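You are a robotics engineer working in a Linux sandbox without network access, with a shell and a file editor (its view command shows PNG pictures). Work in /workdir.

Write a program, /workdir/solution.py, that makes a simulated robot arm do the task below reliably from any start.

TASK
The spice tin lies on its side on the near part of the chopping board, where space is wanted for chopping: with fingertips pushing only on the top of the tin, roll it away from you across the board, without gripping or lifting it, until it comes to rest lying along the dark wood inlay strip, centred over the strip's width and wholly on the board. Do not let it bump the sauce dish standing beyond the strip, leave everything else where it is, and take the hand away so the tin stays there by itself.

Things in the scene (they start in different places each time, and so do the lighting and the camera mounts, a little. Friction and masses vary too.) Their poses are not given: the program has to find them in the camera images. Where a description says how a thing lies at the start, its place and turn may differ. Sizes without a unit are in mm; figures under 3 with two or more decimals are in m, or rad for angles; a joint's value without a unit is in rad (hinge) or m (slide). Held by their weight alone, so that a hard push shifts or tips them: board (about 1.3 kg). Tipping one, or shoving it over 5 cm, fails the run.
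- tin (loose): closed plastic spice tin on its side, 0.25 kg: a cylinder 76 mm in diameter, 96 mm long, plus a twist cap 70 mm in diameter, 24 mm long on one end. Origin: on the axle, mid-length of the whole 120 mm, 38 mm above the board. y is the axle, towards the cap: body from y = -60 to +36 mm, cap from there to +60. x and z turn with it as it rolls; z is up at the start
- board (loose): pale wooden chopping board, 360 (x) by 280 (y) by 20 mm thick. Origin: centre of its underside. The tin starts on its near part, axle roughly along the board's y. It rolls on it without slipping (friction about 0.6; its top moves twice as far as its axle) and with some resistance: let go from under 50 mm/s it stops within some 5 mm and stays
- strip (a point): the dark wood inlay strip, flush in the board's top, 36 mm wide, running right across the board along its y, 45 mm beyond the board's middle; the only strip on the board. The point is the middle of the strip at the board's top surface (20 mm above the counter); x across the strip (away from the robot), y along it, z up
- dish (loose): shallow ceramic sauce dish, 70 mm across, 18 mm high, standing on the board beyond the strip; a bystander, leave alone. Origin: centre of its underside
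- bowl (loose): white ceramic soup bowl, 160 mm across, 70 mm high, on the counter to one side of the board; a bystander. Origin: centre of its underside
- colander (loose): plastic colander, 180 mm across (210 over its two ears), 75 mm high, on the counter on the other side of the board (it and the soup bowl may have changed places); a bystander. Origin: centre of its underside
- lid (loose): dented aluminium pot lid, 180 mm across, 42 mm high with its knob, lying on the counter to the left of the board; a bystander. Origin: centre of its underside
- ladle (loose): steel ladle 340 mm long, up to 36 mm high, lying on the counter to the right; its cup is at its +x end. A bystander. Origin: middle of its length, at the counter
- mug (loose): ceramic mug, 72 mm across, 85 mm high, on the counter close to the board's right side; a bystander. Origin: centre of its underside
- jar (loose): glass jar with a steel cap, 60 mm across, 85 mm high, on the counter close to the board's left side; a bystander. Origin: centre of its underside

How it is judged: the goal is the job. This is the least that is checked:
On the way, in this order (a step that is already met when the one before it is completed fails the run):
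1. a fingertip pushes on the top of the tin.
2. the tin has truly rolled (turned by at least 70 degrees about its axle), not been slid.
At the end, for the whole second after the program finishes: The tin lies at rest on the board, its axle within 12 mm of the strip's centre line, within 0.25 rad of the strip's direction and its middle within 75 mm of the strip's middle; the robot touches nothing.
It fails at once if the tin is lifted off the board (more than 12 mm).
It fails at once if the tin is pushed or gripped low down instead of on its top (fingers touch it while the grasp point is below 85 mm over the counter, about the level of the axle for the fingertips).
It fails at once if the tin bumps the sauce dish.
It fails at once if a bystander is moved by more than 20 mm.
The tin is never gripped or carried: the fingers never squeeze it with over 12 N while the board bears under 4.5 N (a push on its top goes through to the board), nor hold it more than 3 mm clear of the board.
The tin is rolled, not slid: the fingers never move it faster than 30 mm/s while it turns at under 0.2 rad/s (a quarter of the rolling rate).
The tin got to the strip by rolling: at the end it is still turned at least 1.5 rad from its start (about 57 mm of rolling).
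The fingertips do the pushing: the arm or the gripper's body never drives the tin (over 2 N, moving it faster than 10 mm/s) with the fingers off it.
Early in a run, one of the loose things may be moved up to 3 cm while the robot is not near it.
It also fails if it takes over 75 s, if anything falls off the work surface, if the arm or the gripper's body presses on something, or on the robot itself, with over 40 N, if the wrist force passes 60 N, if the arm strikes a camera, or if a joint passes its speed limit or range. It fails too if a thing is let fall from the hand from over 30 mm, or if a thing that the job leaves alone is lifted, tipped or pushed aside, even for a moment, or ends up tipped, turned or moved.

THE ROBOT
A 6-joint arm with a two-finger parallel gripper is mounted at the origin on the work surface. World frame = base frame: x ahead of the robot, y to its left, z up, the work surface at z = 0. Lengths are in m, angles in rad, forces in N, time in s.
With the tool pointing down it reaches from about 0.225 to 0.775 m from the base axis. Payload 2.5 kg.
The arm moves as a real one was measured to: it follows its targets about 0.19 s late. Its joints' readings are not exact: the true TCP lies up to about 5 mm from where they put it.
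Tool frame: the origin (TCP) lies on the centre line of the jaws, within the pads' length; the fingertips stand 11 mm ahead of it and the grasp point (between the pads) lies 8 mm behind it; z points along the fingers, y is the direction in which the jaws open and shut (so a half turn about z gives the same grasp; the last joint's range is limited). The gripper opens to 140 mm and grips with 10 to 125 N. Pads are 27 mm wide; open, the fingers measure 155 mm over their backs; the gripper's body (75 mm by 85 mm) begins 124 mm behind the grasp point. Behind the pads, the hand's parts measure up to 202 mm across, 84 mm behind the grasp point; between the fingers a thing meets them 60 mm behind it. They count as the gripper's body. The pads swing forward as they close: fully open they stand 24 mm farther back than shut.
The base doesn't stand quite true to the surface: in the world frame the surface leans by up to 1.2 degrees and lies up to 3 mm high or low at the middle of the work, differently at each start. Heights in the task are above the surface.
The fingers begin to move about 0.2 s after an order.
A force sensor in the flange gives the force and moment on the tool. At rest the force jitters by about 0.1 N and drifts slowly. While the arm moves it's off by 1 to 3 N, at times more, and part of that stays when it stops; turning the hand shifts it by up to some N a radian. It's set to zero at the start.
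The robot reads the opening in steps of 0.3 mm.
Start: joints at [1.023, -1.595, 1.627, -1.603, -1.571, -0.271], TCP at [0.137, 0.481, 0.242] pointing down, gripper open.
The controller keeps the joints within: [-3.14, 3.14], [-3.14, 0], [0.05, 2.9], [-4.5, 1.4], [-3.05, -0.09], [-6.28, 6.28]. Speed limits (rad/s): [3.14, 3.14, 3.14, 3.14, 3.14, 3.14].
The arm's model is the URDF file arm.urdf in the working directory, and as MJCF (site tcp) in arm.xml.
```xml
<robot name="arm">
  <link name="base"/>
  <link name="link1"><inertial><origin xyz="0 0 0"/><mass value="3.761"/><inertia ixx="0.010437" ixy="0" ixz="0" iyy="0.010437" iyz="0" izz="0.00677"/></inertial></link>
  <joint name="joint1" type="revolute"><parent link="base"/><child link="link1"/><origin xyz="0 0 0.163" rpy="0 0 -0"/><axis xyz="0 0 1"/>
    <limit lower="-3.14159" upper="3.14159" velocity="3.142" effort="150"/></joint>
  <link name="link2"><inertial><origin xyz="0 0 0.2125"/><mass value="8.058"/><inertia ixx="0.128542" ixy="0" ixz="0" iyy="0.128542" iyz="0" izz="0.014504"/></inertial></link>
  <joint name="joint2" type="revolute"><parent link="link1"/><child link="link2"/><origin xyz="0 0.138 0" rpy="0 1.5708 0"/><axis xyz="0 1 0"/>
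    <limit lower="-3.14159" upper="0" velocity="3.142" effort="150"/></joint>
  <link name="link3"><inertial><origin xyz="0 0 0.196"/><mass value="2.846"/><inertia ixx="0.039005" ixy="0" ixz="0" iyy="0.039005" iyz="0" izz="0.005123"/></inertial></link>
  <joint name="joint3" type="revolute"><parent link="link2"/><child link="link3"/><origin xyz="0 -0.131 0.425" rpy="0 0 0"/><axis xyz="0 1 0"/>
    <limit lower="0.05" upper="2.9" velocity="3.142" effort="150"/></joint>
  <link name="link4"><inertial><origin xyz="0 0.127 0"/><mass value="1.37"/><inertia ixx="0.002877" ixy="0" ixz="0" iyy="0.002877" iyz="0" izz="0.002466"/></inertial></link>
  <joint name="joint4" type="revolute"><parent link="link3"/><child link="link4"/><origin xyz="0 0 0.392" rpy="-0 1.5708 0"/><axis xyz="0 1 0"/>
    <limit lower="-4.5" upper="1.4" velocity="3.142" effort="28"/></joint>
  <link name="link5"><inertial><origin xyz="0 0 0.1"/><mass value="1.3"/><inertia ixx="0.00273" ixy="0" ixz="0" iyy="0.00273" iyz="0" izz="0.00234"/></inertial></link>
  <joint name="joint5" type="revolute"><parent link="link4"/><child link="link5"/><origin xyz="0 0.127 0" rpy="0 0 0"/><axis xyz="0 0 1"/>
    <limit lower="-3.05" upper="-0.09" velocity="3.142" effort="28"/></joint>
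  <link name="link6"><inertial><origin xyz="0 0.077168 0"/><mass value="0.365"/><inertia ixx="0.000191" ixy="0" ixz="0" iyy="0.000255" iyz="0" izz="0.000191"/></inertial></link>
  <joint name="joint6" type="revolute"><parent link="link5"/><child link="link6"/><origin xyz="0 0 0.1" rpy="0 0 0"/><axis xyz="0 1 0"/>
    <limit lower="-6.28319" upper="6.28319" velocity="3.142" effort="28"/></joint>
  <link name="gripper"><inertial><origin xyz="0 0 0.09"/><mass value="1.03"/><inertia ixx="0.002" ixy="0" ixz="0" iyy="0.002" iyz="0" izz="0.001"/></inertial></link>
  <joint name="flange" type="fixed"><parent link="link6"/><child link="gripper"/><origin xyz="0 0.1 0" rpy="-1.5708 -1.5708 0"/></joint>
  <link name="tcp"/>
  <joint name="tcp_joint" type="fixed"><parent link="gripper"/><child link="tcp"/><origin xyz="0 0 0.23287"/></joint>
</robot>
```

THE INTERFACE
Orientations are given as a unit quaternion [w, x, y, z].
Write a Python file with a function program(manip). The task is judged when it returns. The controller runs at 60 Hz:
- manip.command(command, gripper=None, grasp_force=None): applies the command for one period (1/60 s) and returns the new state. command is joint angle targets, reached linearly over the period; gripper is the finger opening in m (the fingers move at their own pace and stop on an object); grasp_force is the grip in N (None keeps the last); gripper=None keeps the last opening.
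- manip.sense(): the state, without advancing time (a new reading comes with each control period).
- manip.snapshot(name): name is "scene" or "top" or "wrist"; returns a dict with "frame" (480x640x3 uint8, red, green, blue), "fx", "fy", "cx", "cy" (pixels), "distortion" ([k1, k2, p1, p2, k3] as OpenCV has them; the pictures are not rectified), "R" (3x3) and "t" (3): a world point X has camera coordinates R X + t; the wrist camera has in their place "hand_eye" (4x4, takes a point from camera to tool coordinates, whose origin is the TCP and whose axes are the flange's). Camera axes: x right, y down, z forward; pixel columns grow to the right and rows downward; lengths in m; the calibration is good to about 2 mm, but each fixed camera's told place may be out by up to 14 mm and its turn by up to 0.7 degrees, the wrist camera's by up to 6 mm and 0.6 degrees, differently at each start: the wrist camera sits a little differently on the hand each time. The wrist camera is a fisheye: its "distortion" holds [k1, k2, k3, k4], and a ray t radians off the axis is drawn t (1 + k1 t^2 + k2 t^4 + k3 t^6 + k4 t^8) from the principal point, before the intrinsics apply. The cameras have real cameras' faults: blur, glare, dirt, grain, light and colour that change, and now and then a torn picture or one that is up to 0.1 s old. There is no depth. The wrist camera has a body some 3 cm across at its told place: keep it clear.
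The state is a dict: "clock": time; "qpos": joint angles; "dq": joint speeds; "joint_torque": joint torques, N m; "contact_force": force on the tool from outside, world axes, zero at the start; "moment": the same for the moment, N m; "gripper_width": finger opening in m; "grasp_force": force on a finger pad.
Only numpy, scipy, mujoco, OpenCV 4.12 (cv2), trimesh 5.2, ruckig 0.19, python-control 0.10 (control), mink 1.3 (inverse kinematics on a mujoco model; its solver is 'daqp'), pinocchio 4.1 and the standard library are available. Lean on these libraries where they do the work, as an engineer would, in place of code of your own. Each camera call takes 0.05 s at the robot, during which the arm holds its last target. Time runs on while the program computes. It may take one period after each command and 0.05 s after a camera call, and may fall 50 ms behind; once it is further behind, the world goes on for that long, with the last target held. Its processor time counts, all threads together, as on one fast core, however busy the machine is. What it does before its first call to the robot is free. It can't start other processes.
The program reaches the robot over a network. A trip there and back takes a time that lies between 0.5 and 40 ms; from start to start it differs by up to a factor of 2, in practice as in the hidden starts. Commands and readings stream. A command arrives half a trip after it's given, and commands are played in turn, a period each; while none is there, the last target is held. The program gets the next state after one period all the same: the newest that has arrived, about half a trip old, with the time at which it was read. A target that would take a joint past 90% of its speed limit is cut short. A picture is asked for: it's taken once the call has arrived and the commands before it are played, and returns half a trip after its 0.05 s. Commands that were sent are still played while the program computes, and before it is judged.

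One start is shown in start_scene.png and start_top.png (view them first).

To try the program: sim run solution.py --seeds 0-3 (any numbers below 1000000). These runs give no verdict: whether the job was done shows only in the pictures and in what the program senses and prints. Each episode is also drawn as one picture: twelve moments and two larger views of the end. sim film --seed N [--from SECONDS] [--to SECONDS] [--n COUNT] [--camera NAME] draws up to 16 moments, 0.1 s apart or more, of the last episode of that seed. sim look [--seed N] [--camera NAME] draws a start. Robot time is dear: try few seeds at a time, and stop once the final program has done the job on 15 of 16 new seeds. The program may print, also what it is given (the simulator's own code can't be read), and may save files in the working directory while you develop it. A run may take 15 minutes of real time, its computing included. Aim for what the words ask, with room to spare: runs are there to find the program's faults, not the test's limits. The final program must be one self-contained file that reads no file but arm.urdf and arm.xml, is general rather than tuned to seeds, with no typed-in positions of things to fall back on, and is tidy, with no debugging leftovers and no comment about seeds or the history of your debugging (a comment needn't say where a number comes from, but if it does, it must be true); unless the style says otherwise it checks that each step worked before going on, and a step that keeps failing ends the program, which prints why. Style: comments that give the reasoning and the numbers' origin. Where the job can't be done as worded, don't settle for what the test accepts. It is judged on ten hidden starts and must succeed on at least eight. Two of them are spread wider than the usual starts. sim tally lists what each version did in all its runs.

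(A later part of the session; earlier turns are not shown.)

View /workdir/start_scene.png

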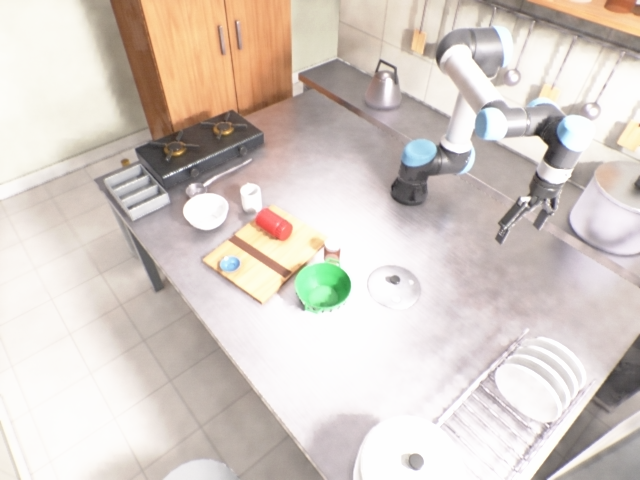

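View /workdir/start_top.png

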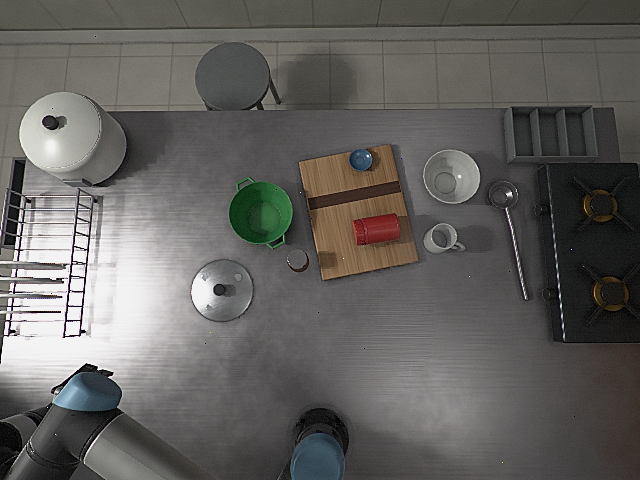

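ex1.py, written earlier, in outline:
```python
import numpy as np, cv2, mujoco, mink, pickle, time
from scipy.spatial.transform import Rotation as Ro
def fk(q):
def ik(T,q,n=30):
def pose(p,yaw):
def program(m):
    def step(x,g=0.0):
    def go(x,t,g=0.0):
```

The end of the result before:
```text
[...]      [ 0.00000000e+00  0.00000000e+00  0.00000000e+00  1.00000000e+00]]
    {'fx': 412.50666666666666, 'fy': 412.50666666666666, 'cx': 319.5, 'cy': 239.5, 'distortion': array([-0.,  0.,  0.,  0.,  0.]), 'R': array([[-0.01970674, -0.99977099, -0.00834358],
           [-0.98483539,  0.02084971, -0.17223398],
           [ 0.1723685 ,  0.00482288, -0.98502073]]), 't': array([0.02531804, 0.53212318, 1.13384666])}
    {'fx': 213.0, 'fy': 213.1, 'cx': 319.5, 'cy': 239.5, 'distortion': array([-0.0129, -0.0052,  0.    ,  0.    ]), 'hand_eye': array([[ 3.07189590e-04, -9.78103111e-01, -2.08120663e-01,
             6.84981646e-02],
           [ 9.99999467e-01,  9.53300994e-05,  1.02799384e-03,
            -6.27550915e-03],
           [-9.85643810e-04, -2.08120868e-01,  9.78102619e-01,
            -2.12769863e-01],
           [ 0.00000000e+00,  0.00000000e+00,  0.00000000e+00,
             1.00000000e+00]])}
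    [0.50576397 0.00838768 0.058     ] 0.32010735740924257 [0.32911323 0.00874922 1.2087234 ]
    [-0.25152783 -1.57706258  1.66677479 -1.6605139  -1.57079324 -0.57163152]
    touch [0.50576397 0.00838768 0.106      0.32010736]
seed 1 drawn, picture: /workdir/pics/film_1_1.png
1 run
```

```bash
cd /workdir; python3 -c "
import pickle,cv2,numpy as np
D,L=pickle.load(open('d/ex1.pkl','rb'))
I=[d[1]['frame'][...,::-1] for d in D if d[0]=='wrist'][1:]
cv2.imwrite('m.png',np.vstack([np.hstack(I[k*3:k*3+3]) for k in range(3)]))
np.set_printoptions(precision=4,suppress=True,linewidth=200)
for r in L[L[:,0]>20.5][::6]: print(r)
import matplotlib
"
```

View /workdir/m.png

View /workdir/pics/film_1_1.png

```text
[20.5167  0.5058  0.0084  0.1098  0.3201  0.5058  0.0084  0.1108 -3.0974 -0.2992 -0.0737 -0.0038  0.0154 -0.0101  0.    ]
[20.6167  0.5058  0.0084  0.1093  0.3201  0.5058  0.0084  0.1103 -3.0655 -1.1437  0.0895 -0.0068  0.0104 -0.0026  0.    ]
[20.7167  0.5058  0.0084  0.1088  0.3201  0.5058  0.0084  0.1098 -2.9761 -1.216   0.7741  0.0018  0.0158 -0.017   0.    ]
[20.8167  0.5058  0.0084  0.1083  0.3201  0.5058  0.0084  0.1093 -3.1512 -1.3107  0.6074 -0.0061 -0.0011 -0.0115  0.    ]
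[20.9167  0.5058  0.0084  0.1078  0.3201  0.5058  0.0084  0.1088 -3.6166 -1.0855 -0.1008 -0.0014  0.0151 -0.0118  0.    ]
[21.0167  0.5058  0.0084  0.1073  0.3201  0.5058  0.0084  0.1083 -2.8501 -0.8581  0.4963 -0.0035  0.0003 -0.0111  0.    ]
[21.1167  0.5058  0.0084  0.1068  0.3201  0.5058  0.0084  0.1078 -2.9462 -0.9757  0.1877  0.0008  0.0077 -0.0178  0.    ]
[21.2167  0.5058  0.0084  0.1063  0.3201  0.5058  0.0084  0.1073 -2.3852 -1.0571  0.134   0.0005  0.0084 -0.026   0.    ]
[21.3167  0.5058  0.0084  0.106   0.3201  0.506   0.0084  0.107  -3.4342  0.3283  5.4722  0.3696  0.0862  0.0025 -0.    ]
[21.4167  0.5058  0.0084  0.106   0.3201  0.5062  0.0085  0.1068 -3.4179  1.4292  9.1128  0.621   0.1357  0.0254 -0.    ]
[21.5167  0.5058  0.0084  0.106   0.3201  0.5063  0.0085  0.1068 -3.9888  1.7547 10.1669  0.7089  0.1724  0.0212 -0.    ]
[21.6167  0.5058  0.0084  0.106   0.3201  0.5063  0.0085  0.1068 -3.8846  2.0014 10.7415  0.7633  0.1692  0.0335 -0.    ]
[21.7167  0.5058  0.0084  0.106   0.3201  0.5064  0.0085  0.1068 -3.8068  1.7962 10.5701  0.7794  0.182   0.012  -0.    ]
[21.8167  0.5058  0.0084  0.106   0.3201  0.5064  0.0085  0.1068 -3.4306  1.9291 11.0185  0.7812  0.1614  0.038  -0.    ]
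[21.9167  0.5058  0.0084  0.106   0.3201  0.5064  0.0085  0.1068 -3.7191  1.9432 10.8826  0.7722  0.1791  0.0341 -0.    ]
[22.0167  0.5058  0.0084  0.106   0.3201  0.5064  0.0085  0.1068 -3.8434  1.9535 10.666   0.7792  0.1709  0.0067 -0.    ]
[22.3     0.5058  0.0084  0.106   0.3201  0.5064  0.0085  0.1068 -3.7387  1.9553 10.9503  0.7778  0.1755  0.0292 -0.    ]
[22.4     0.5059  0.0084  0.106   0.3201  0.5064  0.0085  0.1068 -4.0248  2.0403 10.8628  0.7858  0.1781  0.0349 -0.    ]
[22.5     0.5063  0.0086  0.106   0.3201  0.5064  0.0086  0.1068 -4.0508  1.949  11.0824  0.8022  0.1801  0.0251 -0.    ]
[22.6     0.5072  0.0089  0.106   0.3201  0.5067  0.0087  0.1068 -4.2151  2.7478 11.4254  0.8763  0.2104  0.0327 -0.    ]
[22.7     0.5086  0.0093  0.106   0.3201  0.5072  0.0089  0.1068 -4.1945  2.0717 10.9667  0.8861  0.1963  0.0276 -0.    ]
[22.8     0.5104  0.0099  0.106   0.3201  0.5082  0.0092  0.1068 -4.071   2.7584 10.9935  0.8888  0.2     0.0363 -0.    ]
[22.9     0.5125  0.0106  0.106   0.3201  0.5097  0.0097  0.1068 -3.2727  2.702  11.1504  0.8774  0.198   0.031  -0.    ]
[23.      0.5149  0.0114  0.106   0.3201  0.5115  0.0103  0.1068 -4.6414  2.7142 11.0502  0.878   0.2069  0.0183 -0.    ]
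[23.1     0.5172  0.0122  0.106   0.3201  0.5136  0.011   0.1068 -4.6336  3.1146  9.8433  0.8505  0.1858  0.0444 -0.    ]
[23.2     0.5194  0.0129  0.106   0.3201  0.5158  0.0117  0.1068 -2.9882  2.8376  9.9662  0.8189  0.1842  0.0266 -0.    ]
[23.3     0.5214  0.0136  0.106   0.3201  0.5181  0.0124  0.1068 -3.628   2.3245 10.4318  0.7767  0.1883  0.0053 -0.    ]
[23.4     0.5229  0.0141  0.106   0.3201  0.5202  0.0131  0.1068 -3.8814  1.4425  9.3328  0.7586  0.2168 -0.0032 -0.    ]
[23.5     0.5239  0.0144  0.106   0.3201  0.522   0.0137  0.1067 -4.0963  2.1714  9.3592  0.7409  0.2015  0.021  -0.    ]
[23.6     0.5245  0.0146  0.106   0.3201  0.5234  0.0142  0.1067 -3.7327  2.1672  9.481   0.7058  0.1847  0.017  -0.    ]
[23.7     0.5247  0.0147  0.106   0.3201  0.5243  0.0145  0.1067 -3.2648  2.2519  8.8841  0.6959  0.1968  0.0161  0.    ]
[23.8     0.5247  0.0147  0.106   0.3201  0.5249  0.0147  0.1067 -3.4207  1.658   9.0832  0.675   0.2003 -0.001   0.    ]
[23.9     0.5247  0.0147  0.106   0.3201  0.5251  0.0148  0.1067 -3.3159  1.4613  9.1427  0.6831  0.1889 -0.001   0.    ]
[24.      0.5247  0.0147  0.106   0.3201  0.5252  0.0148  0.1067 -3.3458  2.1617  9.058   0.6765  0.1955  0.0235  0.    ]
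[24.1     0.5247  0.0147  0.106   0.3201  0.5253  0.0148  0.1067 -3.7158  1.377   9.0537  0.6687  0.2011  0.0165  0.    ]
[24.2     0.5247  0.0147  0.106   0.3201  0.5253  0.0148  0.1067 -3.4834  1.7388  9.0245  0.6811  0.2125  0.01    0.    ]
[24.4917  0.5247  0.0147  0.106   0.3201  0.5253  0.0148  0.1067 -3.2694  1.8416  8.7871  0.6802  0.2141  0.0024  0.    ]
[24.5917  0.5247  0.0147  0.1066  0.3201  0.5253  0.0148  0.1067 -3.3542  1.4893  8.2053  0.6525  0.1522  0.0157  0.    ]
[24.6917  0.5247  0.0147  0.1086  0.3201  0.5251  0.0148  0.1068 -3.222   1.2724  4.2893  0.3982  0.101   0.0177  0.    ]
[24.7917  0.5247  0.0147  0.1123  0.3201  0.5247  0.0147  0.1075 -2.9119  0.0418 -0.543   0.0146  0.0124 -0.0061  0.    ]
[24.8917  0.5247  0.0147  0.1173  0.3201  0.5247  0.0147  0.1098 -2.5232 -0.3916 -0.5373 -0.0017  0.0125  0.0039  0.    ]
[24.9917  0.5247  0.0147  0.1229  0.3201  0.5247  0.0147  0.1136 -2.0039 -0.2227 -1.1218  0.0081  0.0059 -0.0063  0.    ]
[25.0917  0.5247  0.0147  0.1282  0.3201  0.5247  0.0147  0.1185 -1.6651  0.1983  0.3675  0.0026  0.0011  0.0037  0.    ]
[25.1917  0.5247  0.0147  0.1323  0.3201  0.5248  0.0147  0.1237 -2.5544 -0.2787  0.2773 -0.0008  0.0129  0.0035  0.    ]
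[25.2917  0.5247  0.0147  0.1349  0.3201  0.5248  0.0147  0.1285 -2.2754  0.1133  0.5673 -0.007   0.0046  0.0109  0.    ]
[25.3917  0.5247  0.0147  0.1359  0.3201  0.5248  0.0147  0.1321 -4.0534 -0.2229 -0.1928 -0.0113  0.02   -0.0095  0.    ]
[25.4917  0.5247  0.0147  0.136   0.3201  0.5248  0.0147  0.1344 -2.8222 -0.1315 -0.664  -0.0024  0.0234  0.0062  0.    ]
[25.5917  0.5247  0.0147  0.136   0.3201  0.5248  0.0147  0.1354 -2.9315  0.2754 -0.3571 -0.01    0.0276 -0.0056  0.    ]
[25.6917  0.5247  0.0147  0.136   0.3201  0.5248  0.0147  0.1358 -2.2949  0.2784 -0.6312  0.0138  0.0274  0.0088  0.    ]
[25.7917  0.5247  0.0147  0.136   0.3201  0.5248  0.0147  0.1359 -2.3846  0.074  -0.6513 -0.0049  0.012   0.0033  0.    ]
[25.8917  0.5247  0.0147  0.136   0.3201  0.5247  0.0147  0.136  -2.4708  0.3226 -0.4841  0.0055  0.0313  0.0219  0.    ]
```

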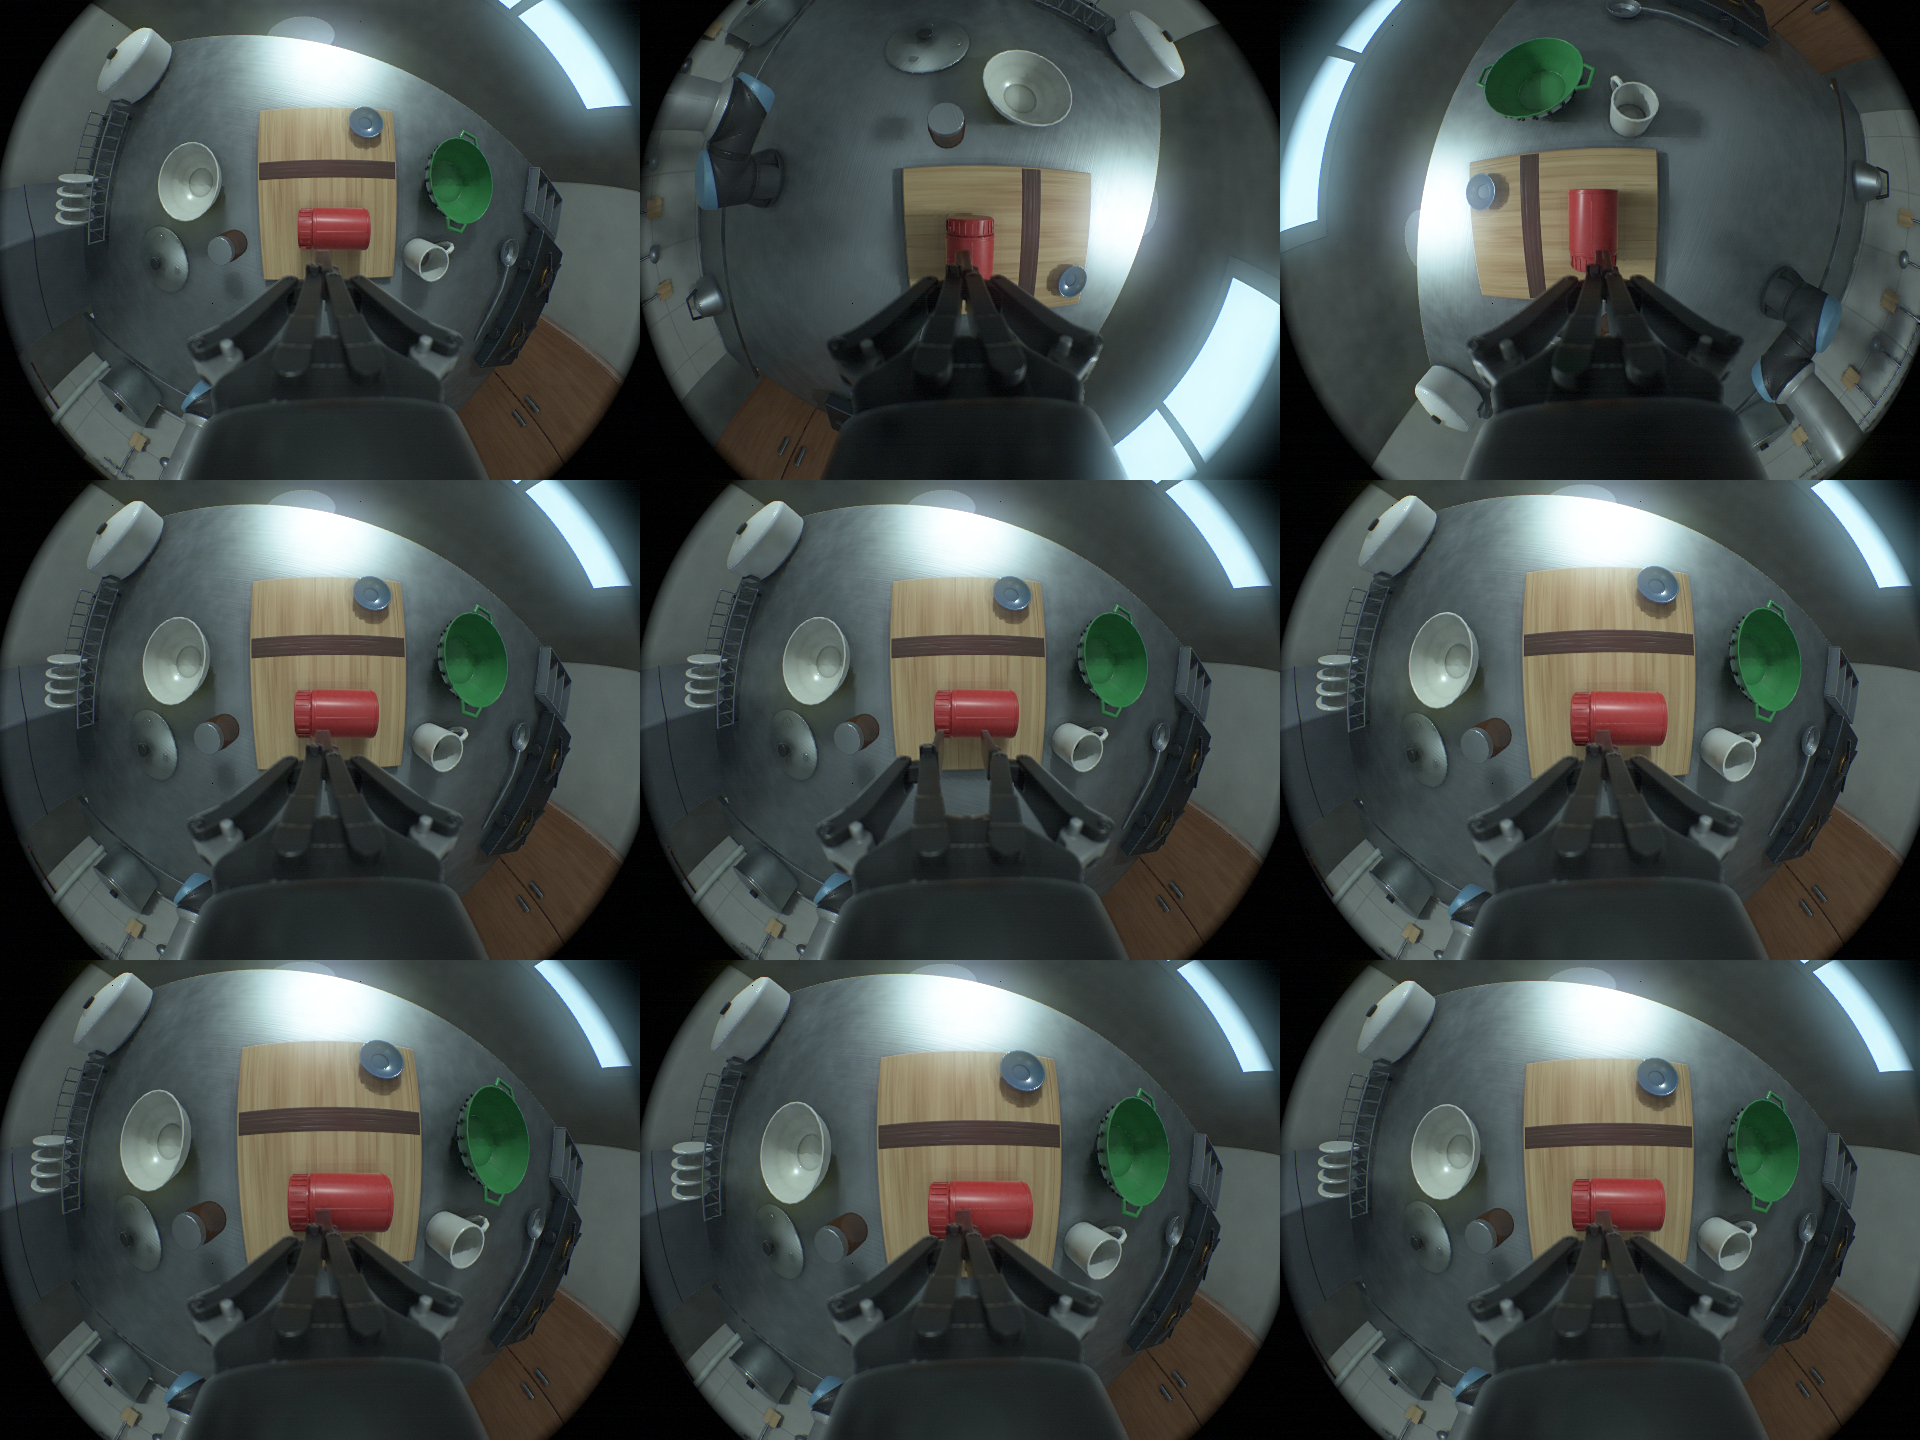

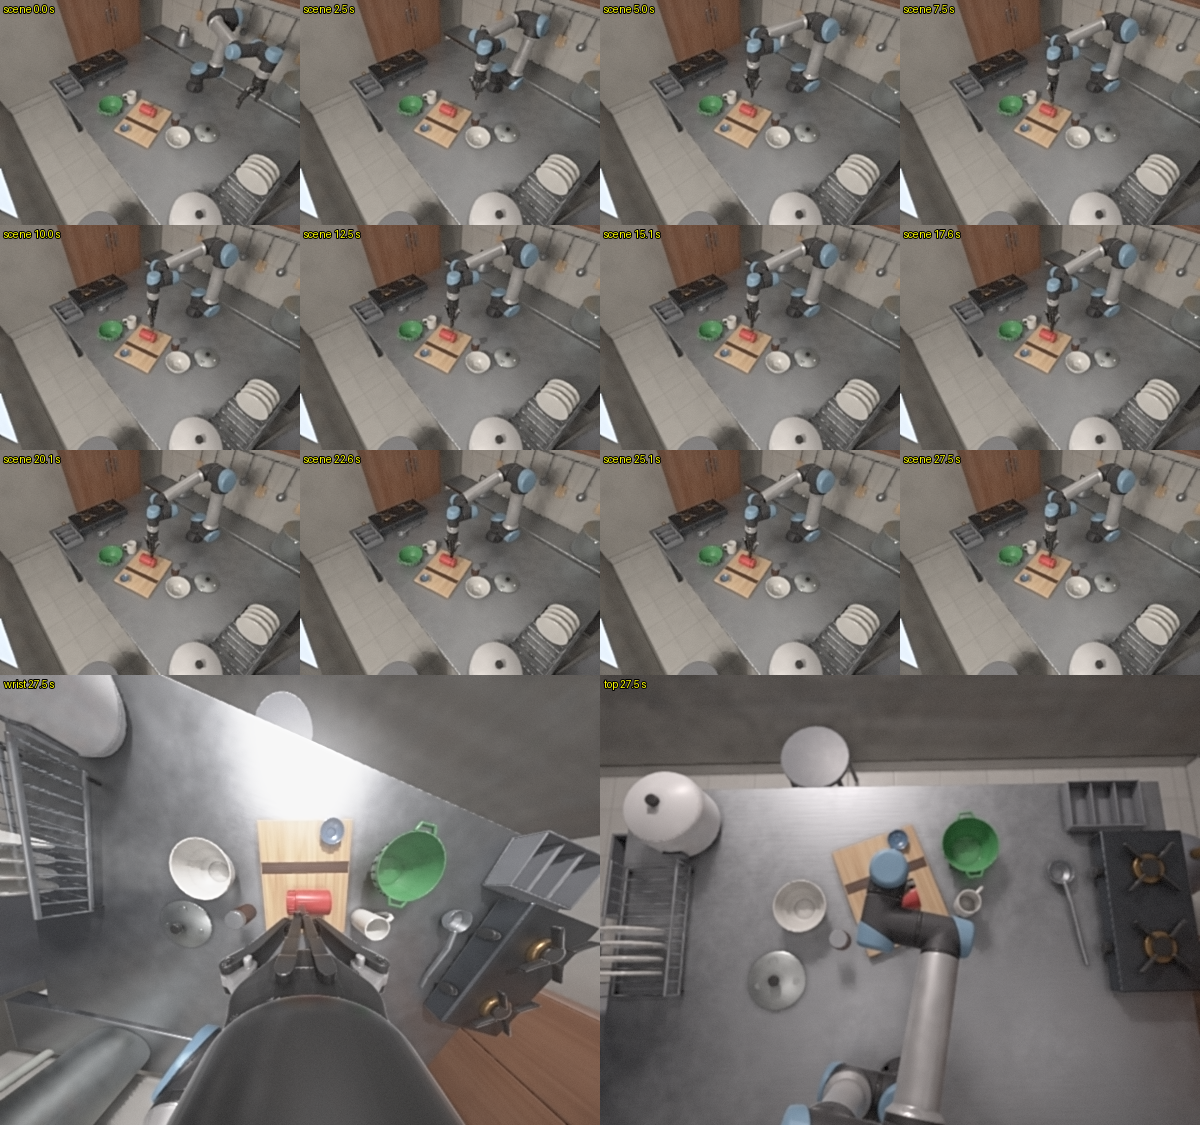

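```bash
cd /workdir; cat > solution.py <<'E'
"""Roll the spice tin onto the chopping board's inlay strip with the fingertips.

The shut fingertips form a flat 27 mm long. Pressed lightly on the top of the tin and moved
forward by 2 s, they roll it by s, while the contact wanders by s along that flat. So the tin is
rolled in short strokes that keep the contact on the flat, where the push is vertical and cannot
squirt the tin away. Between strokes the wrist camera measures the tin against the strip.
"""
from dataclasses import dataclass

import cv2
import mink
import mujoco
import numpy as np
from ruckig import InputParameter, Ruckig, Trajectory
from scipy.optimize import least_squares
from scipy.spatial.transform import Rotation

# Sizes from the task description (m). The board frame used here lies on the board's top face.
BOARD_HALF = np.array([0.180, 0.140])
BOARD_TOP = 0.020
STRIP_X, STRIP_HALF = 0.045, 0.018
TIN_RADIUS, CAP_RADIUS, TIN_HALF = 0.038, 0.035, 0.060
BODY_HALF = 0.036             # this far either side of its middle the tin has its full radius
DISH_RADIUS, DISH_HEIGHT = 0.035, 0.018
TIP_AHEAD = 0.011             # fingertips ahead of the TCP
PAD_HALF = 0.0135
DT = 1 / 60


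class StepFailed(Exception):
    """A step did not work; the message says why."""


def transform(pose, points):
    return points @ pose[:3, :3].T + pose[:3, 3]


def make_pose(position, roll=0.0, pitch=0.0, yaw=0.0):
    pose = np.eye(4)
    pose[:3, :3] = Rotation.from_euler("xyz", [roll, pitch, yaw]).as_matrix()
    pose[:3, 3] = position
    return pose


def heading(pose):
    return np.arctan2(pose[1, 0], pose[0, 0])


# ---------------------------------------------------------------------------------- seeing

class View:
    """A picture with its camera model. `tool` is the hand's pose, for the wrist camera only."""

    def __init__(self, shot, frame, tool=None):
        self.frame = cv2.GaussianBlur(frame.astype(np.float32), (0, 0), 0.8)
        self.matrix = np.array([[shot["fx"], 0, shot["cx"]], [0, shot["fy"], shot["cy"]], [0, 0, 1]])
        self.distortion = np.array(shot["distortion"], float)
        self.tool = tool
        if tool is None:
            self.to_camera = np.eye(4)
            self.to_camera[:3, :3], self.to_camera[:3, 3] = shot["R"], shot["t"]
        else:
            self.to_camera = np.linalg.inv(tool @ np.array(shot["hand_eye"]))
        self.centre = np.linalg.inv(self.to_camera)[:3, 3]

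    def project(self, points):
        model = cv2 if self.tool is None else cv2.fisheye
        local = transform(self.to_camera, points).reshape(-1, 1, 3)
        pixels = model.projectPoints(local, np.zeros(3), np.zeros(3), self.matrix, self.distortion)[0]
        return pixels.reshape(points.shape[:-1] + (2,))

    def sample(self, pixels):
        return cv2.remap(self.frame, pixels.astype(np.float32), None, cv2.INTER_LINEAR)

    def plan(self, pose, half, cell):
        """The picture redrawn on the xy plane of `pose`: colours, and their places in that frame."""
        axes = [np.arange(-h, h + cell / 2, cell) for h in half]
        grid = np.stack(np.meshgrid(*axes, [0.0], indexing="ij"), -1)[:, :, 0]
        return self.sample(self.project(transform(pose, grid))), grid

    def behind_hand(self, points):
        """Which points the shut hand may hide. It is taken as a wedge that widens from the
        fingertips up, in a plane just in front of the pads, drawn generously."""
        if self.tool is None:
            return np.zeros(len(points), bool)
        to_tool = np.linalg.inv(self.tool)
        eye = transform(to_tool, self.centre)
        rays = transform(to_tool, points) - eye
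        reach = (PAD_HALF + 0.006 - eye[0]) / np.minimum(rays[:, 0], -1e-6)
        hit = eye + reach[:, None] * rays
        up = TIP_AHEAD - hit[:, 2]
        return (up > 0) & (np.abs(hit[:, 1]) < 0.016 + 0.6 * up)


@dataclass
class Scene:
    """The board's pose in the world and the tin's (x, y, yaw) on the board."""
    board: np.ndarray
    tin_on_board: np.ndarray

    @classmethod
    def from_vector(cls, v):
        return cls(make_pose(v[:3], *v[3:6]), v[6:])

    @property
    def tin(self):
        """Pose of the tin's middle: y along the axle, x the way it rolls, z up."""
        x, y, yaw = self.tin_on_board
        return self.board @ make_pose([x, y, TIN_RADIUS], yaw=yaw)


def find_board(view):
    """Rough board pose: where a rectangle of warm pale wood with a dark strip matches best."""
    cell = 0.005
    ground = make_pose([0.55, 0.0, BOARD_TOP])       # the search covers the arm's reach ahead
    colours, grid = view.plan(ground, (0.50, 0.60), cell)
    red, green, blue = np.moveaxis(colours, -1, 0)
    # Yellowness: high for pale wood, low for steel, china, dark wood and red or green plastic.
    wood = np.clip(np.minimum(red, green) - blue, 0, None) / (np.sqrt(red + green + blue) + 1)
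    size = 52                                        # cells: half the board's diagonal and a rim
    x, y = np.mgrid[-size:size + 1, -size:size + 1] * cell
    best = (-1.0,)
    for yaw in np.arange(-0.9, 0.91, 0.05):          # the board's x points away from the robot
        u, v = x * np.cos(yaw) + y * np.sin(yaw), y * np.cos(yaw) - x * np.sin(yaw)
        pale = (abs(u) < BOARD_HALF[0]) & (abs(v) < BOARD_HALF[1]) & (abs(u - STRIP_X) > STRIP_HALF)
        score = cv2.matchTemplate(wood, pale.astype(np.float32), cv2.TM_CCOEFF_NORMED)
        i, j = np.unravel_index(score.argmax(), score.shape)
        if score[i, j] > best[0]:
            best = (score[i, j], transform(ground, grid[i + size, j + size]), yaw)
    if best[0] < 0.45:
        raise StepFailed("the board is not to be seen")
    return np.r_[best[1], 0.0, 0.0, best[2]]


def wood_colour(view, board):
    """Most of the board is bare wood, so its median colour calibrates out light and white balance."""
    return np.median(view.plan(board, BOARD_HALF - 0.015, 0.01)[0].reshape(-1, 3), axis=0)


# Weights on a colour divided by the wood's. Each is high inside the thing and low around it.
REDNESS = np.array([1.0, -1.0, 0.0])
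WOODNESS = np.array([1.0, 0.0, -0.6])
DARKNESS = np.array([-0.5, -0.5, 0.0])


def find_tin(view, board, wood):
    """Rough place of the tin on the board: the largest red patch at the height of its axle."""
    cell = 0.003
    colours, grid = view.plan(board @ make_pose([0, 0, TIN_RADIUS]), BOARD_HALF + 0.02, cell)
    redness = (colours / wood) @ REDNESS
    mask = (redness > max(0.15, 0.5 * np.percentile(redness, 97))).astype(np.uint8)
    mask = cv2.morphologyEx(mask, cv2.MORPH_CLOSE, np.ones((5, 5), np.uint8))   # bridges highlights
    count, labels, stats, _ = cv2.connectedComponentsWithStats(mask)
    areas = stats[1:, cv2.CC_STAT_AREA] * cell ** 2 / (4 * TIN_RADIUS * TIN_HALF)
    if count < 2 or not 0.4 < areas.max() < 1.9:
        raise StepFailed("the tin is not to be seen on the board")
    return np.r_[grid[labels == 1 + areas.argmax()].mean(axis=0)[:2], 0.0]


def line(start, end, count, outward):
    """Points on an edge, each paired with a point 1 mm outside it."""
    points = np.linspace(start, end, count)
    return np.stack([points, points + 0.001 * np.asarray(outward)], axis=1)


def board_edges():
    x, y = BOARD_HALF
    end = 0.012                                      # corners are left out
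    rim = [line([s * x, end - y, 0], [s * x, y - end, 0], 20, [s, 0, 0]) for s in (-1, 1)]
    rim += [line([end - x, s * y, 0], [x - end, s * y, 0], 26, [0, s, 0]) for s in (-1, 1)]
    rim = np.concatenate(rim)
    rim = rim[abs(rim[:, 0, 0] - STRIP_X) > STRIP_HALF + 0.006]
    strip = [line([STRIP_X + s * STRIP_HALF, end - y, 0], [STRIP_X + s * STRIP_HALF, y - end, 0],
                  32, [s, 0, 0]) for s in (-1, 1)]
    return rim, np.concatenate(strip)


def tin_edges(eye):
    """The tin's outline in its own frame as seen from `eye`: two sides, then two end arcs.
    The outline is the same whichever end has the cap: the sides are used only where both cases
    agree, and the ends get the mean of the two radii."""
    facing = np.arctan2(eye[0], eye[2])
    spread = np.arccos(TIN_RADIUS / np.hypot(eye[0], eye[2]))
    edges = []
    for angle in (facing - spread, facing + spread):
        out = np.array([np.sin(angle), 0, np.cos(angle)])
        along = np.array([0, BODY_HALF - 0.002, 0])
        edges.append(line(TIN_RADIUS * out - along, TIN_RADIUS * out + along, 20, out))
    for side in (-1, 1):
        # Where the end face is seen, the outline runs round its far half instead of its near one.
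        angles = facing + np.linspace(-0.7, 0.7, 8) + (np.pi if side * eye[1] > TIN_HALF else 0)
        radius = (TIN_RADIUS + CAP_RADIUS) / 2
        arc = np.c_[radius * np.sin(angles), np.full(8, side * TIN_HALF), radius * np.cos(angles)]
        edges.append(np.stack([arc, arc + [0, 0.001 * side, 0]], axis=1))
    return np.concatenate(edges)


def behind_tin(view, tin, points):
    """Which points of the board the tin hides or nearly hides."""
    angles = np.linspace(0, 2 * np.pi, 16, endpoint=False)
    rims = np.array([[TIN_RADIUS * np.sin(a), y, TIN_RADIUS * np.cos(a)]
                     for a in angles for y in (-TIN_HALF, TIN_HALF)])
    hull = cv2.convexHull(view.project(transform(tin, rims)).astype(np.float32))
    return np.array([cv2.pointPolygonTest(hull, tuple(p), True) > -4 for p in view.project(points)])


def find_edges(view, pixels, normals, weights, reach):
    """The steepest fall of a colour measure along each normal: its offset (px) and its slope."""
    step = 0.5
    offsets = np.arange(-reach - 1, reach + 1.01, step)
    colours = view.sample(pixels[:, None] + offsets[:, None] * normals[:, None])
    fall = -np.gradient(np.einsum("nsc,nc->ns", colours, weights), step, axis=1)
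    rows, peak = np.arange(len(fall)), 1 + fall[:, 1:-1].argmax(axis=1)
    before, top, after = (fall[rows, peak + k] for k in (-1, 0, 1))
    vertex = 0.5 * (after - before) / np.maximum(2 * top - before - after, 1e-9)
    return offsets[peak] + step * np.clip(vertex, -1, 1), top


def fit_scene(view, vector, wood):
    """Fit the board's rim, the strip's edges and the tin's outline together. Their known sizes
    fix the board's height and lean too, so the camera's mounting error drops out of the
    tin's place on the board."""
    rim, strip = board_edges()
    flat = np.concatenate([rim, strip])
    # Height and lean stay near nominal: camera, arm and surface errors add up to about this much.
    prior, prior_spread = vector[2:5].copy(), np.array([0.008, 0.02, 0.02])
    for reach in (10, 6, 3, 2):
        scene = Scene.from_vector(vector)
        outline = tin_edges(transform(np.linalg.inv(scene.tin), view.centre))
        part = np.repeat([0, 1, 2], [len(rim), len(strip), len(outline)])

        def model(v):
            s = Scene.from_vector(v)
            return np.concatenate([transform(s.board, flat), transform(s.tin, outline)])

        points = model(vector)
        pixels, outside = np.moveaxis(view.project(points), 1, 0)
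        normals = (outside - pixels) / np.linalg.norm(outside - pixels, axis=1, keepdims=True)
        weights = np.array([WOODNESS, DARKNESS, REDNESS])[part] / wood
        offsets, slope = find_edges(view, pixels, normals, weights, reach)
        visible = ~view.behind_hand(points[:, 0])
        visible[part < 2] &= ~behind_tin(view, scene.tin, points[part < 2, 0])
        used = visible & (slope > 0.025)             # weaker slopes are grain, not edges
        if used.sum() < 40:
            raise StepFailed("too few edges of the board and the tin are to be seen")
        found = pixels + offsets[:, None] * normals

        def misses(v):
            return ((view.project(model(v)[:, 0]) - found) * normals).sum(axis=1)

        vector = least_squares(lambda v: np.r_[misses(v)[used], (v[2:5] - prior) / prior_spread],
                               vector, loss="cauchy", f_scale=reach / 4, x_scale=0.01,
                               max_nfev=12).x
    good = used & (abs(misses(vector)) < 1.2)
    for index, name in enumerate(("board", "strip", "tin")):
        if good[part == index].sum() < max(12, 0.5 * visible[part == index].sum()):
            raise StepFailed(f"the {name}'s outline does not fit the picture")
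    return Scene.from_vector(vector)


def rough_scene(view):
    board = find_board(view)
    pose = make_pose(board[:3], *board[3:])
    wood = wood_colour(view, pose)
    return np.r_[board, find_tin(view, pose, wood)], wood
E
cat > t1.py <<'E'
import pickle,time,sys,numpy as np,cv2
from solution import *
import solution as S
from ex1 import fk
np.set_printoptions(precision=4,suppress=True,linewidth=200)
def draw(v,sc):
    im=cv2.resize(np.clip(v.frame,0,255).astype(np.uint8)[...,::-1],None,fx=3,fy=3,interpolation=cv2.INTER_CUBIC)
    P=np.concatenate([transform(sc.board,np.concatenate(board_edges())),transform(sc.tin,tin_edges(transform(np.linalg.inv(sc.tin),v.centre)))])[:,0]
    for p,h in zip(v.project(P),v.behind_hand(P)): cv2.circle(im,tuple(np.round(p*3+1).astype(int)),1,(255,0,255) if h else (0,255,0),-1)
    return im[180:960,640:1360]
if __name__=='__main__':
  D,L=pickle.load(open('d/ex1.pkl','rb')); I=[]
  for n,s,q in D[:1]+D[2:]:
    if n=='scene' or (n=='top' and I): continue
    v=View(s,s['frame'],fk(q) if n=='wrist' else None); t=time.time()
    try:
        x,w=rough_scene(v); t1=time.time(); sc=fit_scene(v,x,w)
    except StepFailed as e: print(n,e); continue
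    print(n,x[[0,1,5,6,7]],sc.board[:3,3],Rotation.from_matrix(sc.board[:3,:3]).as_euler('xyz'),sc.tin_on_board,sc.tin[:3,3],round(t1-t,2),round(time.time()-t1,2))
    if n=='wrist': I.append(draw(v,sc))
  cv2.imwrite('m.png',np.vstack([np.hstack(I[:3]),np.hstack(I[-3:])]))
E
python3 t1.py
```

View /workdir/m.png

```bash
cd /workdir; time (for s in $(seq 10 49); do f=$(sim look --seed $s --camera top | awk '{print $2}'); cp $f d/top_$s.png; done); sim tally
```

```text
top [ 0.575   0.04    0.35   -0.0643 -0.0063] [0.578  0.0425 0.0054] [0.0102 0.0091 0.3417] [-0.0675 -0.0058 -0.0168] [0.5168 0.0142 0.0439] 0.41 0.11
wrist [ 0.58    0.025   0.35   -0.0665 -0.0105] [0.5818 0.0223 0.0155] [0.0064 0.0241 0.3366] [-0.0698 -0.0058 -0.0195] [ 0.5188 -0.0061  0.0552] 0.05 0.07
wrist [ 0.585   0.015   0.35   -0.062   0.0138] [0.5862 0.0155 0.0169] [0.0001 0.0463 0.3379] [-0.0689 -0.0125  0.0465] [ 0.5271 -0.0186  0.0581] 0.04 0.09
wrist [ 0.59    0.02    0.35   -0.0634 -0.0022] [0.5894 0.026  0.0168] [0.0061 0.028  0.3368] [-0.0698 -0.006  -0.0292] [ 0.5266 -0.0026  0.0567] 0.09 0.06
wrist [ 0.58    0.025   0.35   -0.0652 -0.012 ] [0.5822 0.0225 0.0158] [0.0033 0.0257 0.3366] [-0.0699 -0.0061 -0.0192] [ 0.5192 -0.0061  0.0555] 0.17 0.05
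wrist [ 0.58    0.025   0.35   -0.0659 -0.0117] [0.5822 0.0226 0.0158] [0.0026 0.0255 0.3363] [-0.0699 -0.0062 -0.0197] [ 0.5192 -0.0061  0.0556] 0.18 0.1
wrist [ 0.58    0.025   0.35   -0.0645 -0.0129] [0.5825 0.0225 0.0159] [0.0027 0.0279 0.3363] [-0.0699 -0.0062 -0.0288] [ 0.5196 -0.0061  0.0558] 0.16 0.1
wrist [ 0.58    0.025   0.35   -0.0636 -0.0136] [0.5826 0.0223 0.0161] [0.0051 0.0252 0.3364] [-0.0694 -0.006  -0.0209] [ 0.52   -0.0061  0.0558] 0.13 0.08
wrist [ 0.58    0.025   0.35   -0.0526 -0.0152] [0.5824 0.0222 0.0162] [0.0064 0.0259 0.3367] [-0.0595 -0.006  -0.0191] [ 0.5293 -0.003   0.0557] 0.15 0.07
wrist [ 0.58    0.025   0.35   -0.0538 -0.0141] [0.5822 0.0224 0.0161] [0.0034 0.0247 0.3365] [-0.0597 -0.0062 -0.0276] [ 0.5289 -0.003   0.0556] 0.14 0.08
```

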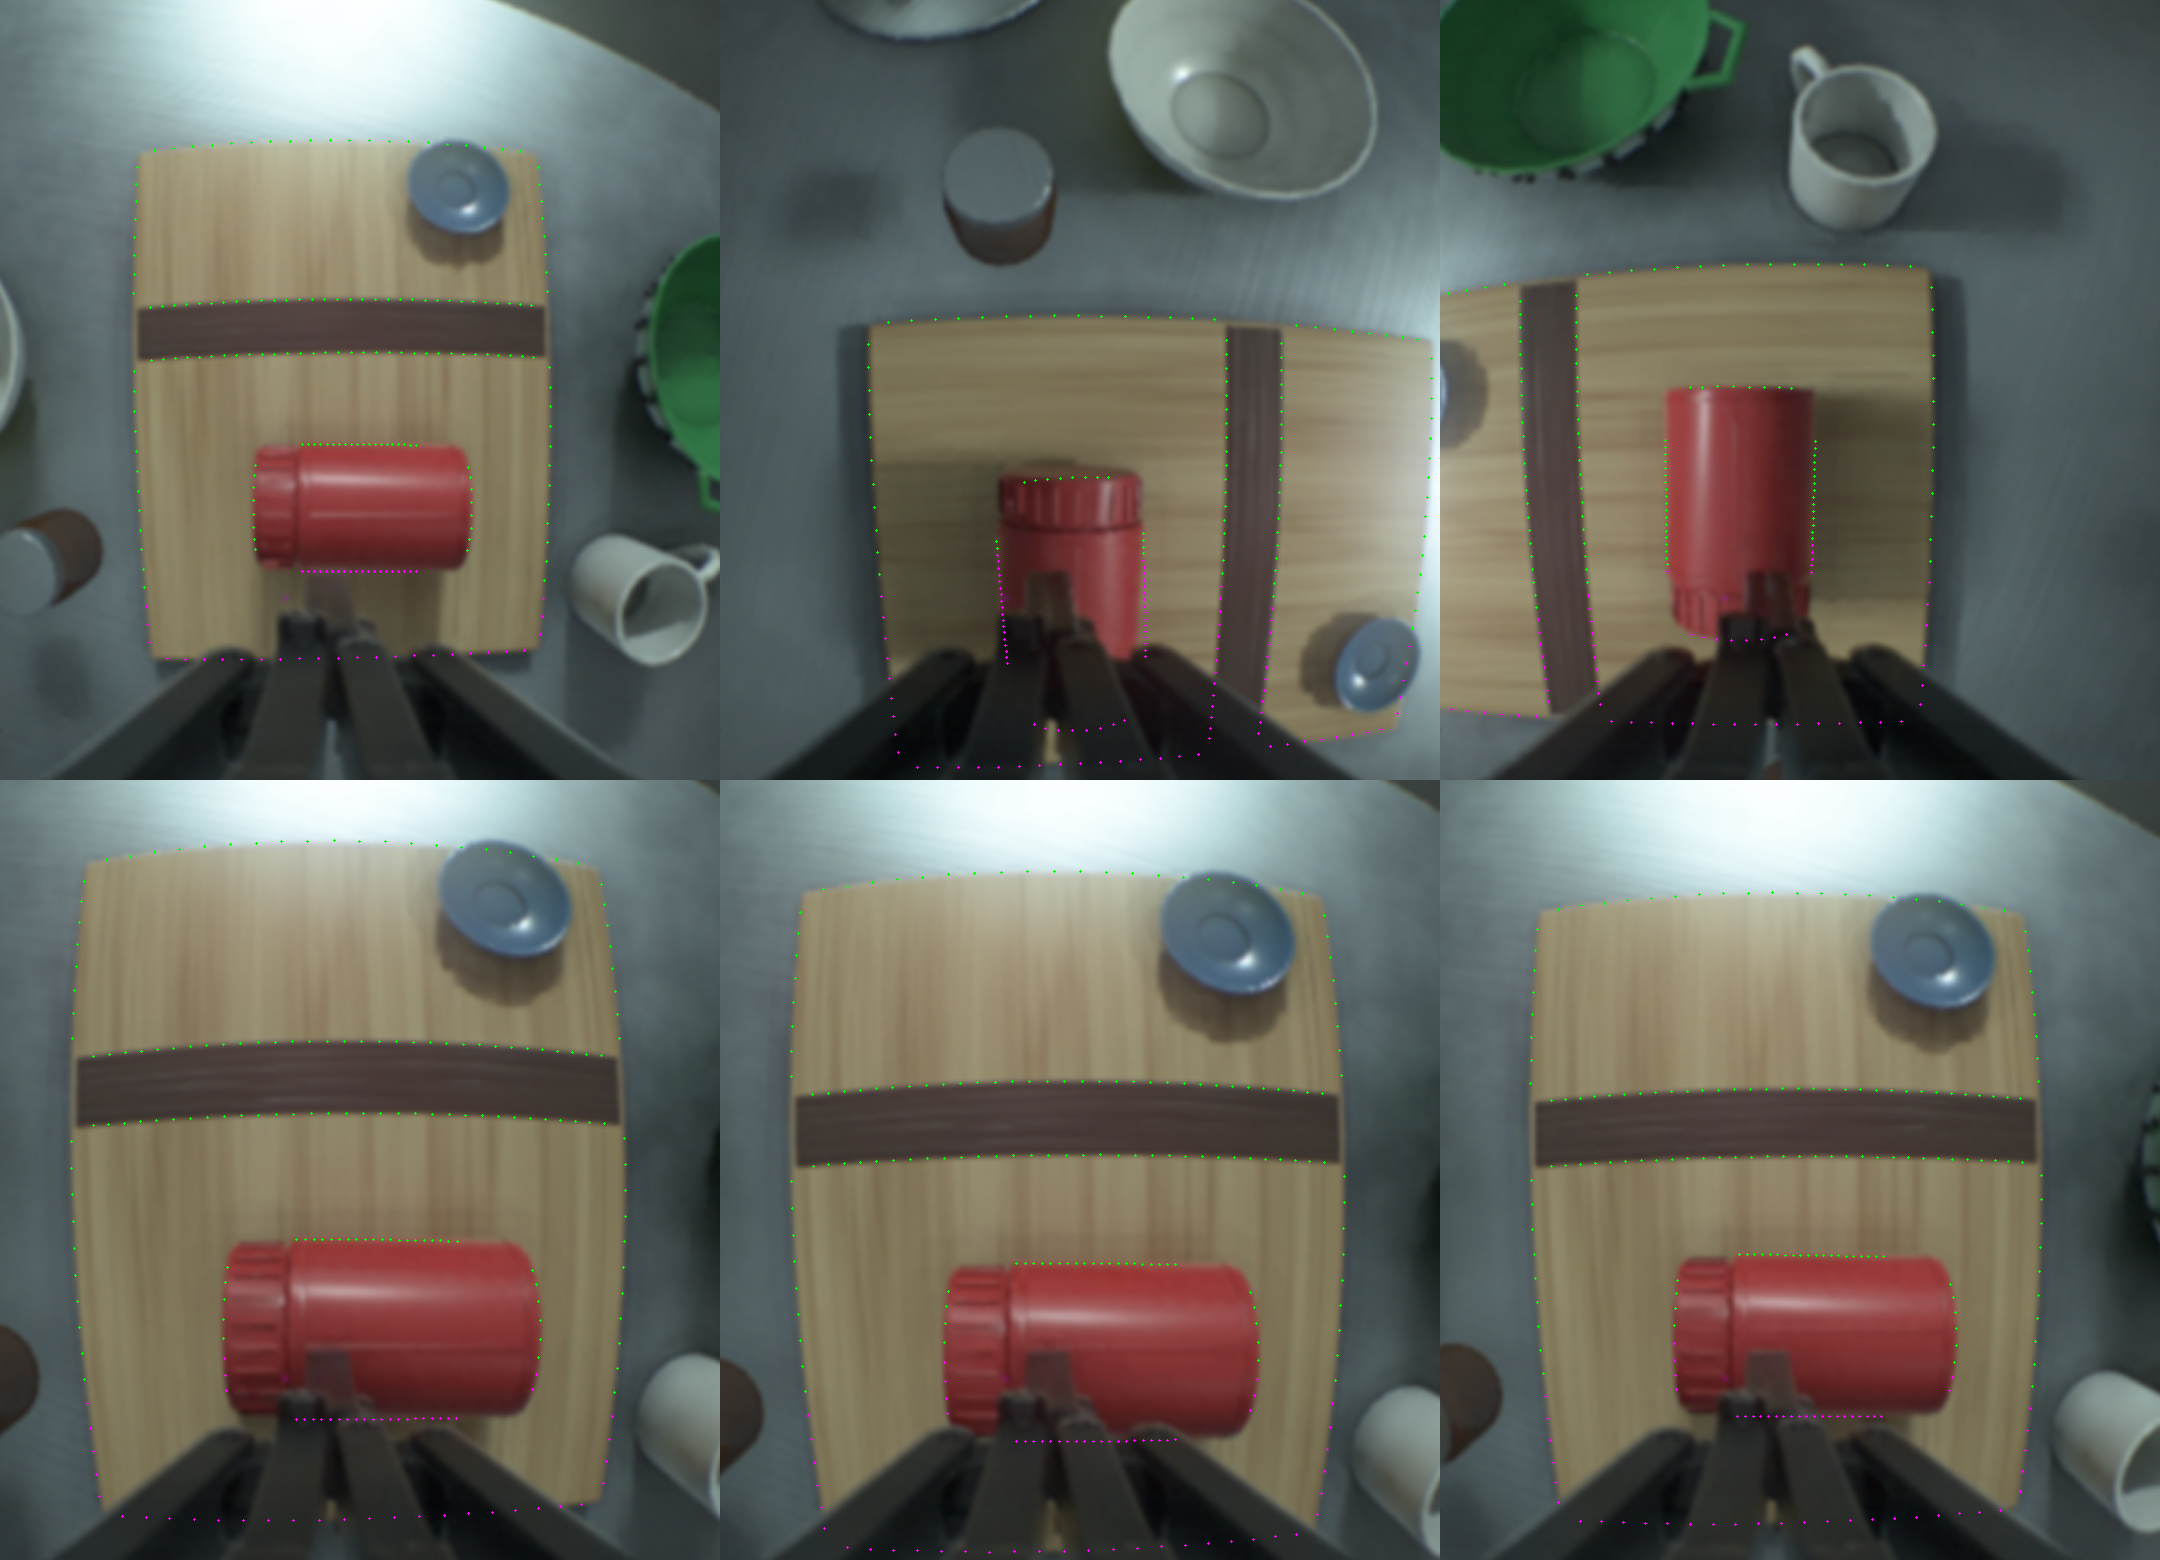

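```text
version 1, ex1.py: 1 runs, on seeds 1; peak wrist force 11 N, highest fall 0 mm, largest shift of a thing to be left alone 0 mm
The program as it stands hasn't run.

real	3m25.091s
user	0m1.876s
sys	0m0.758s
```

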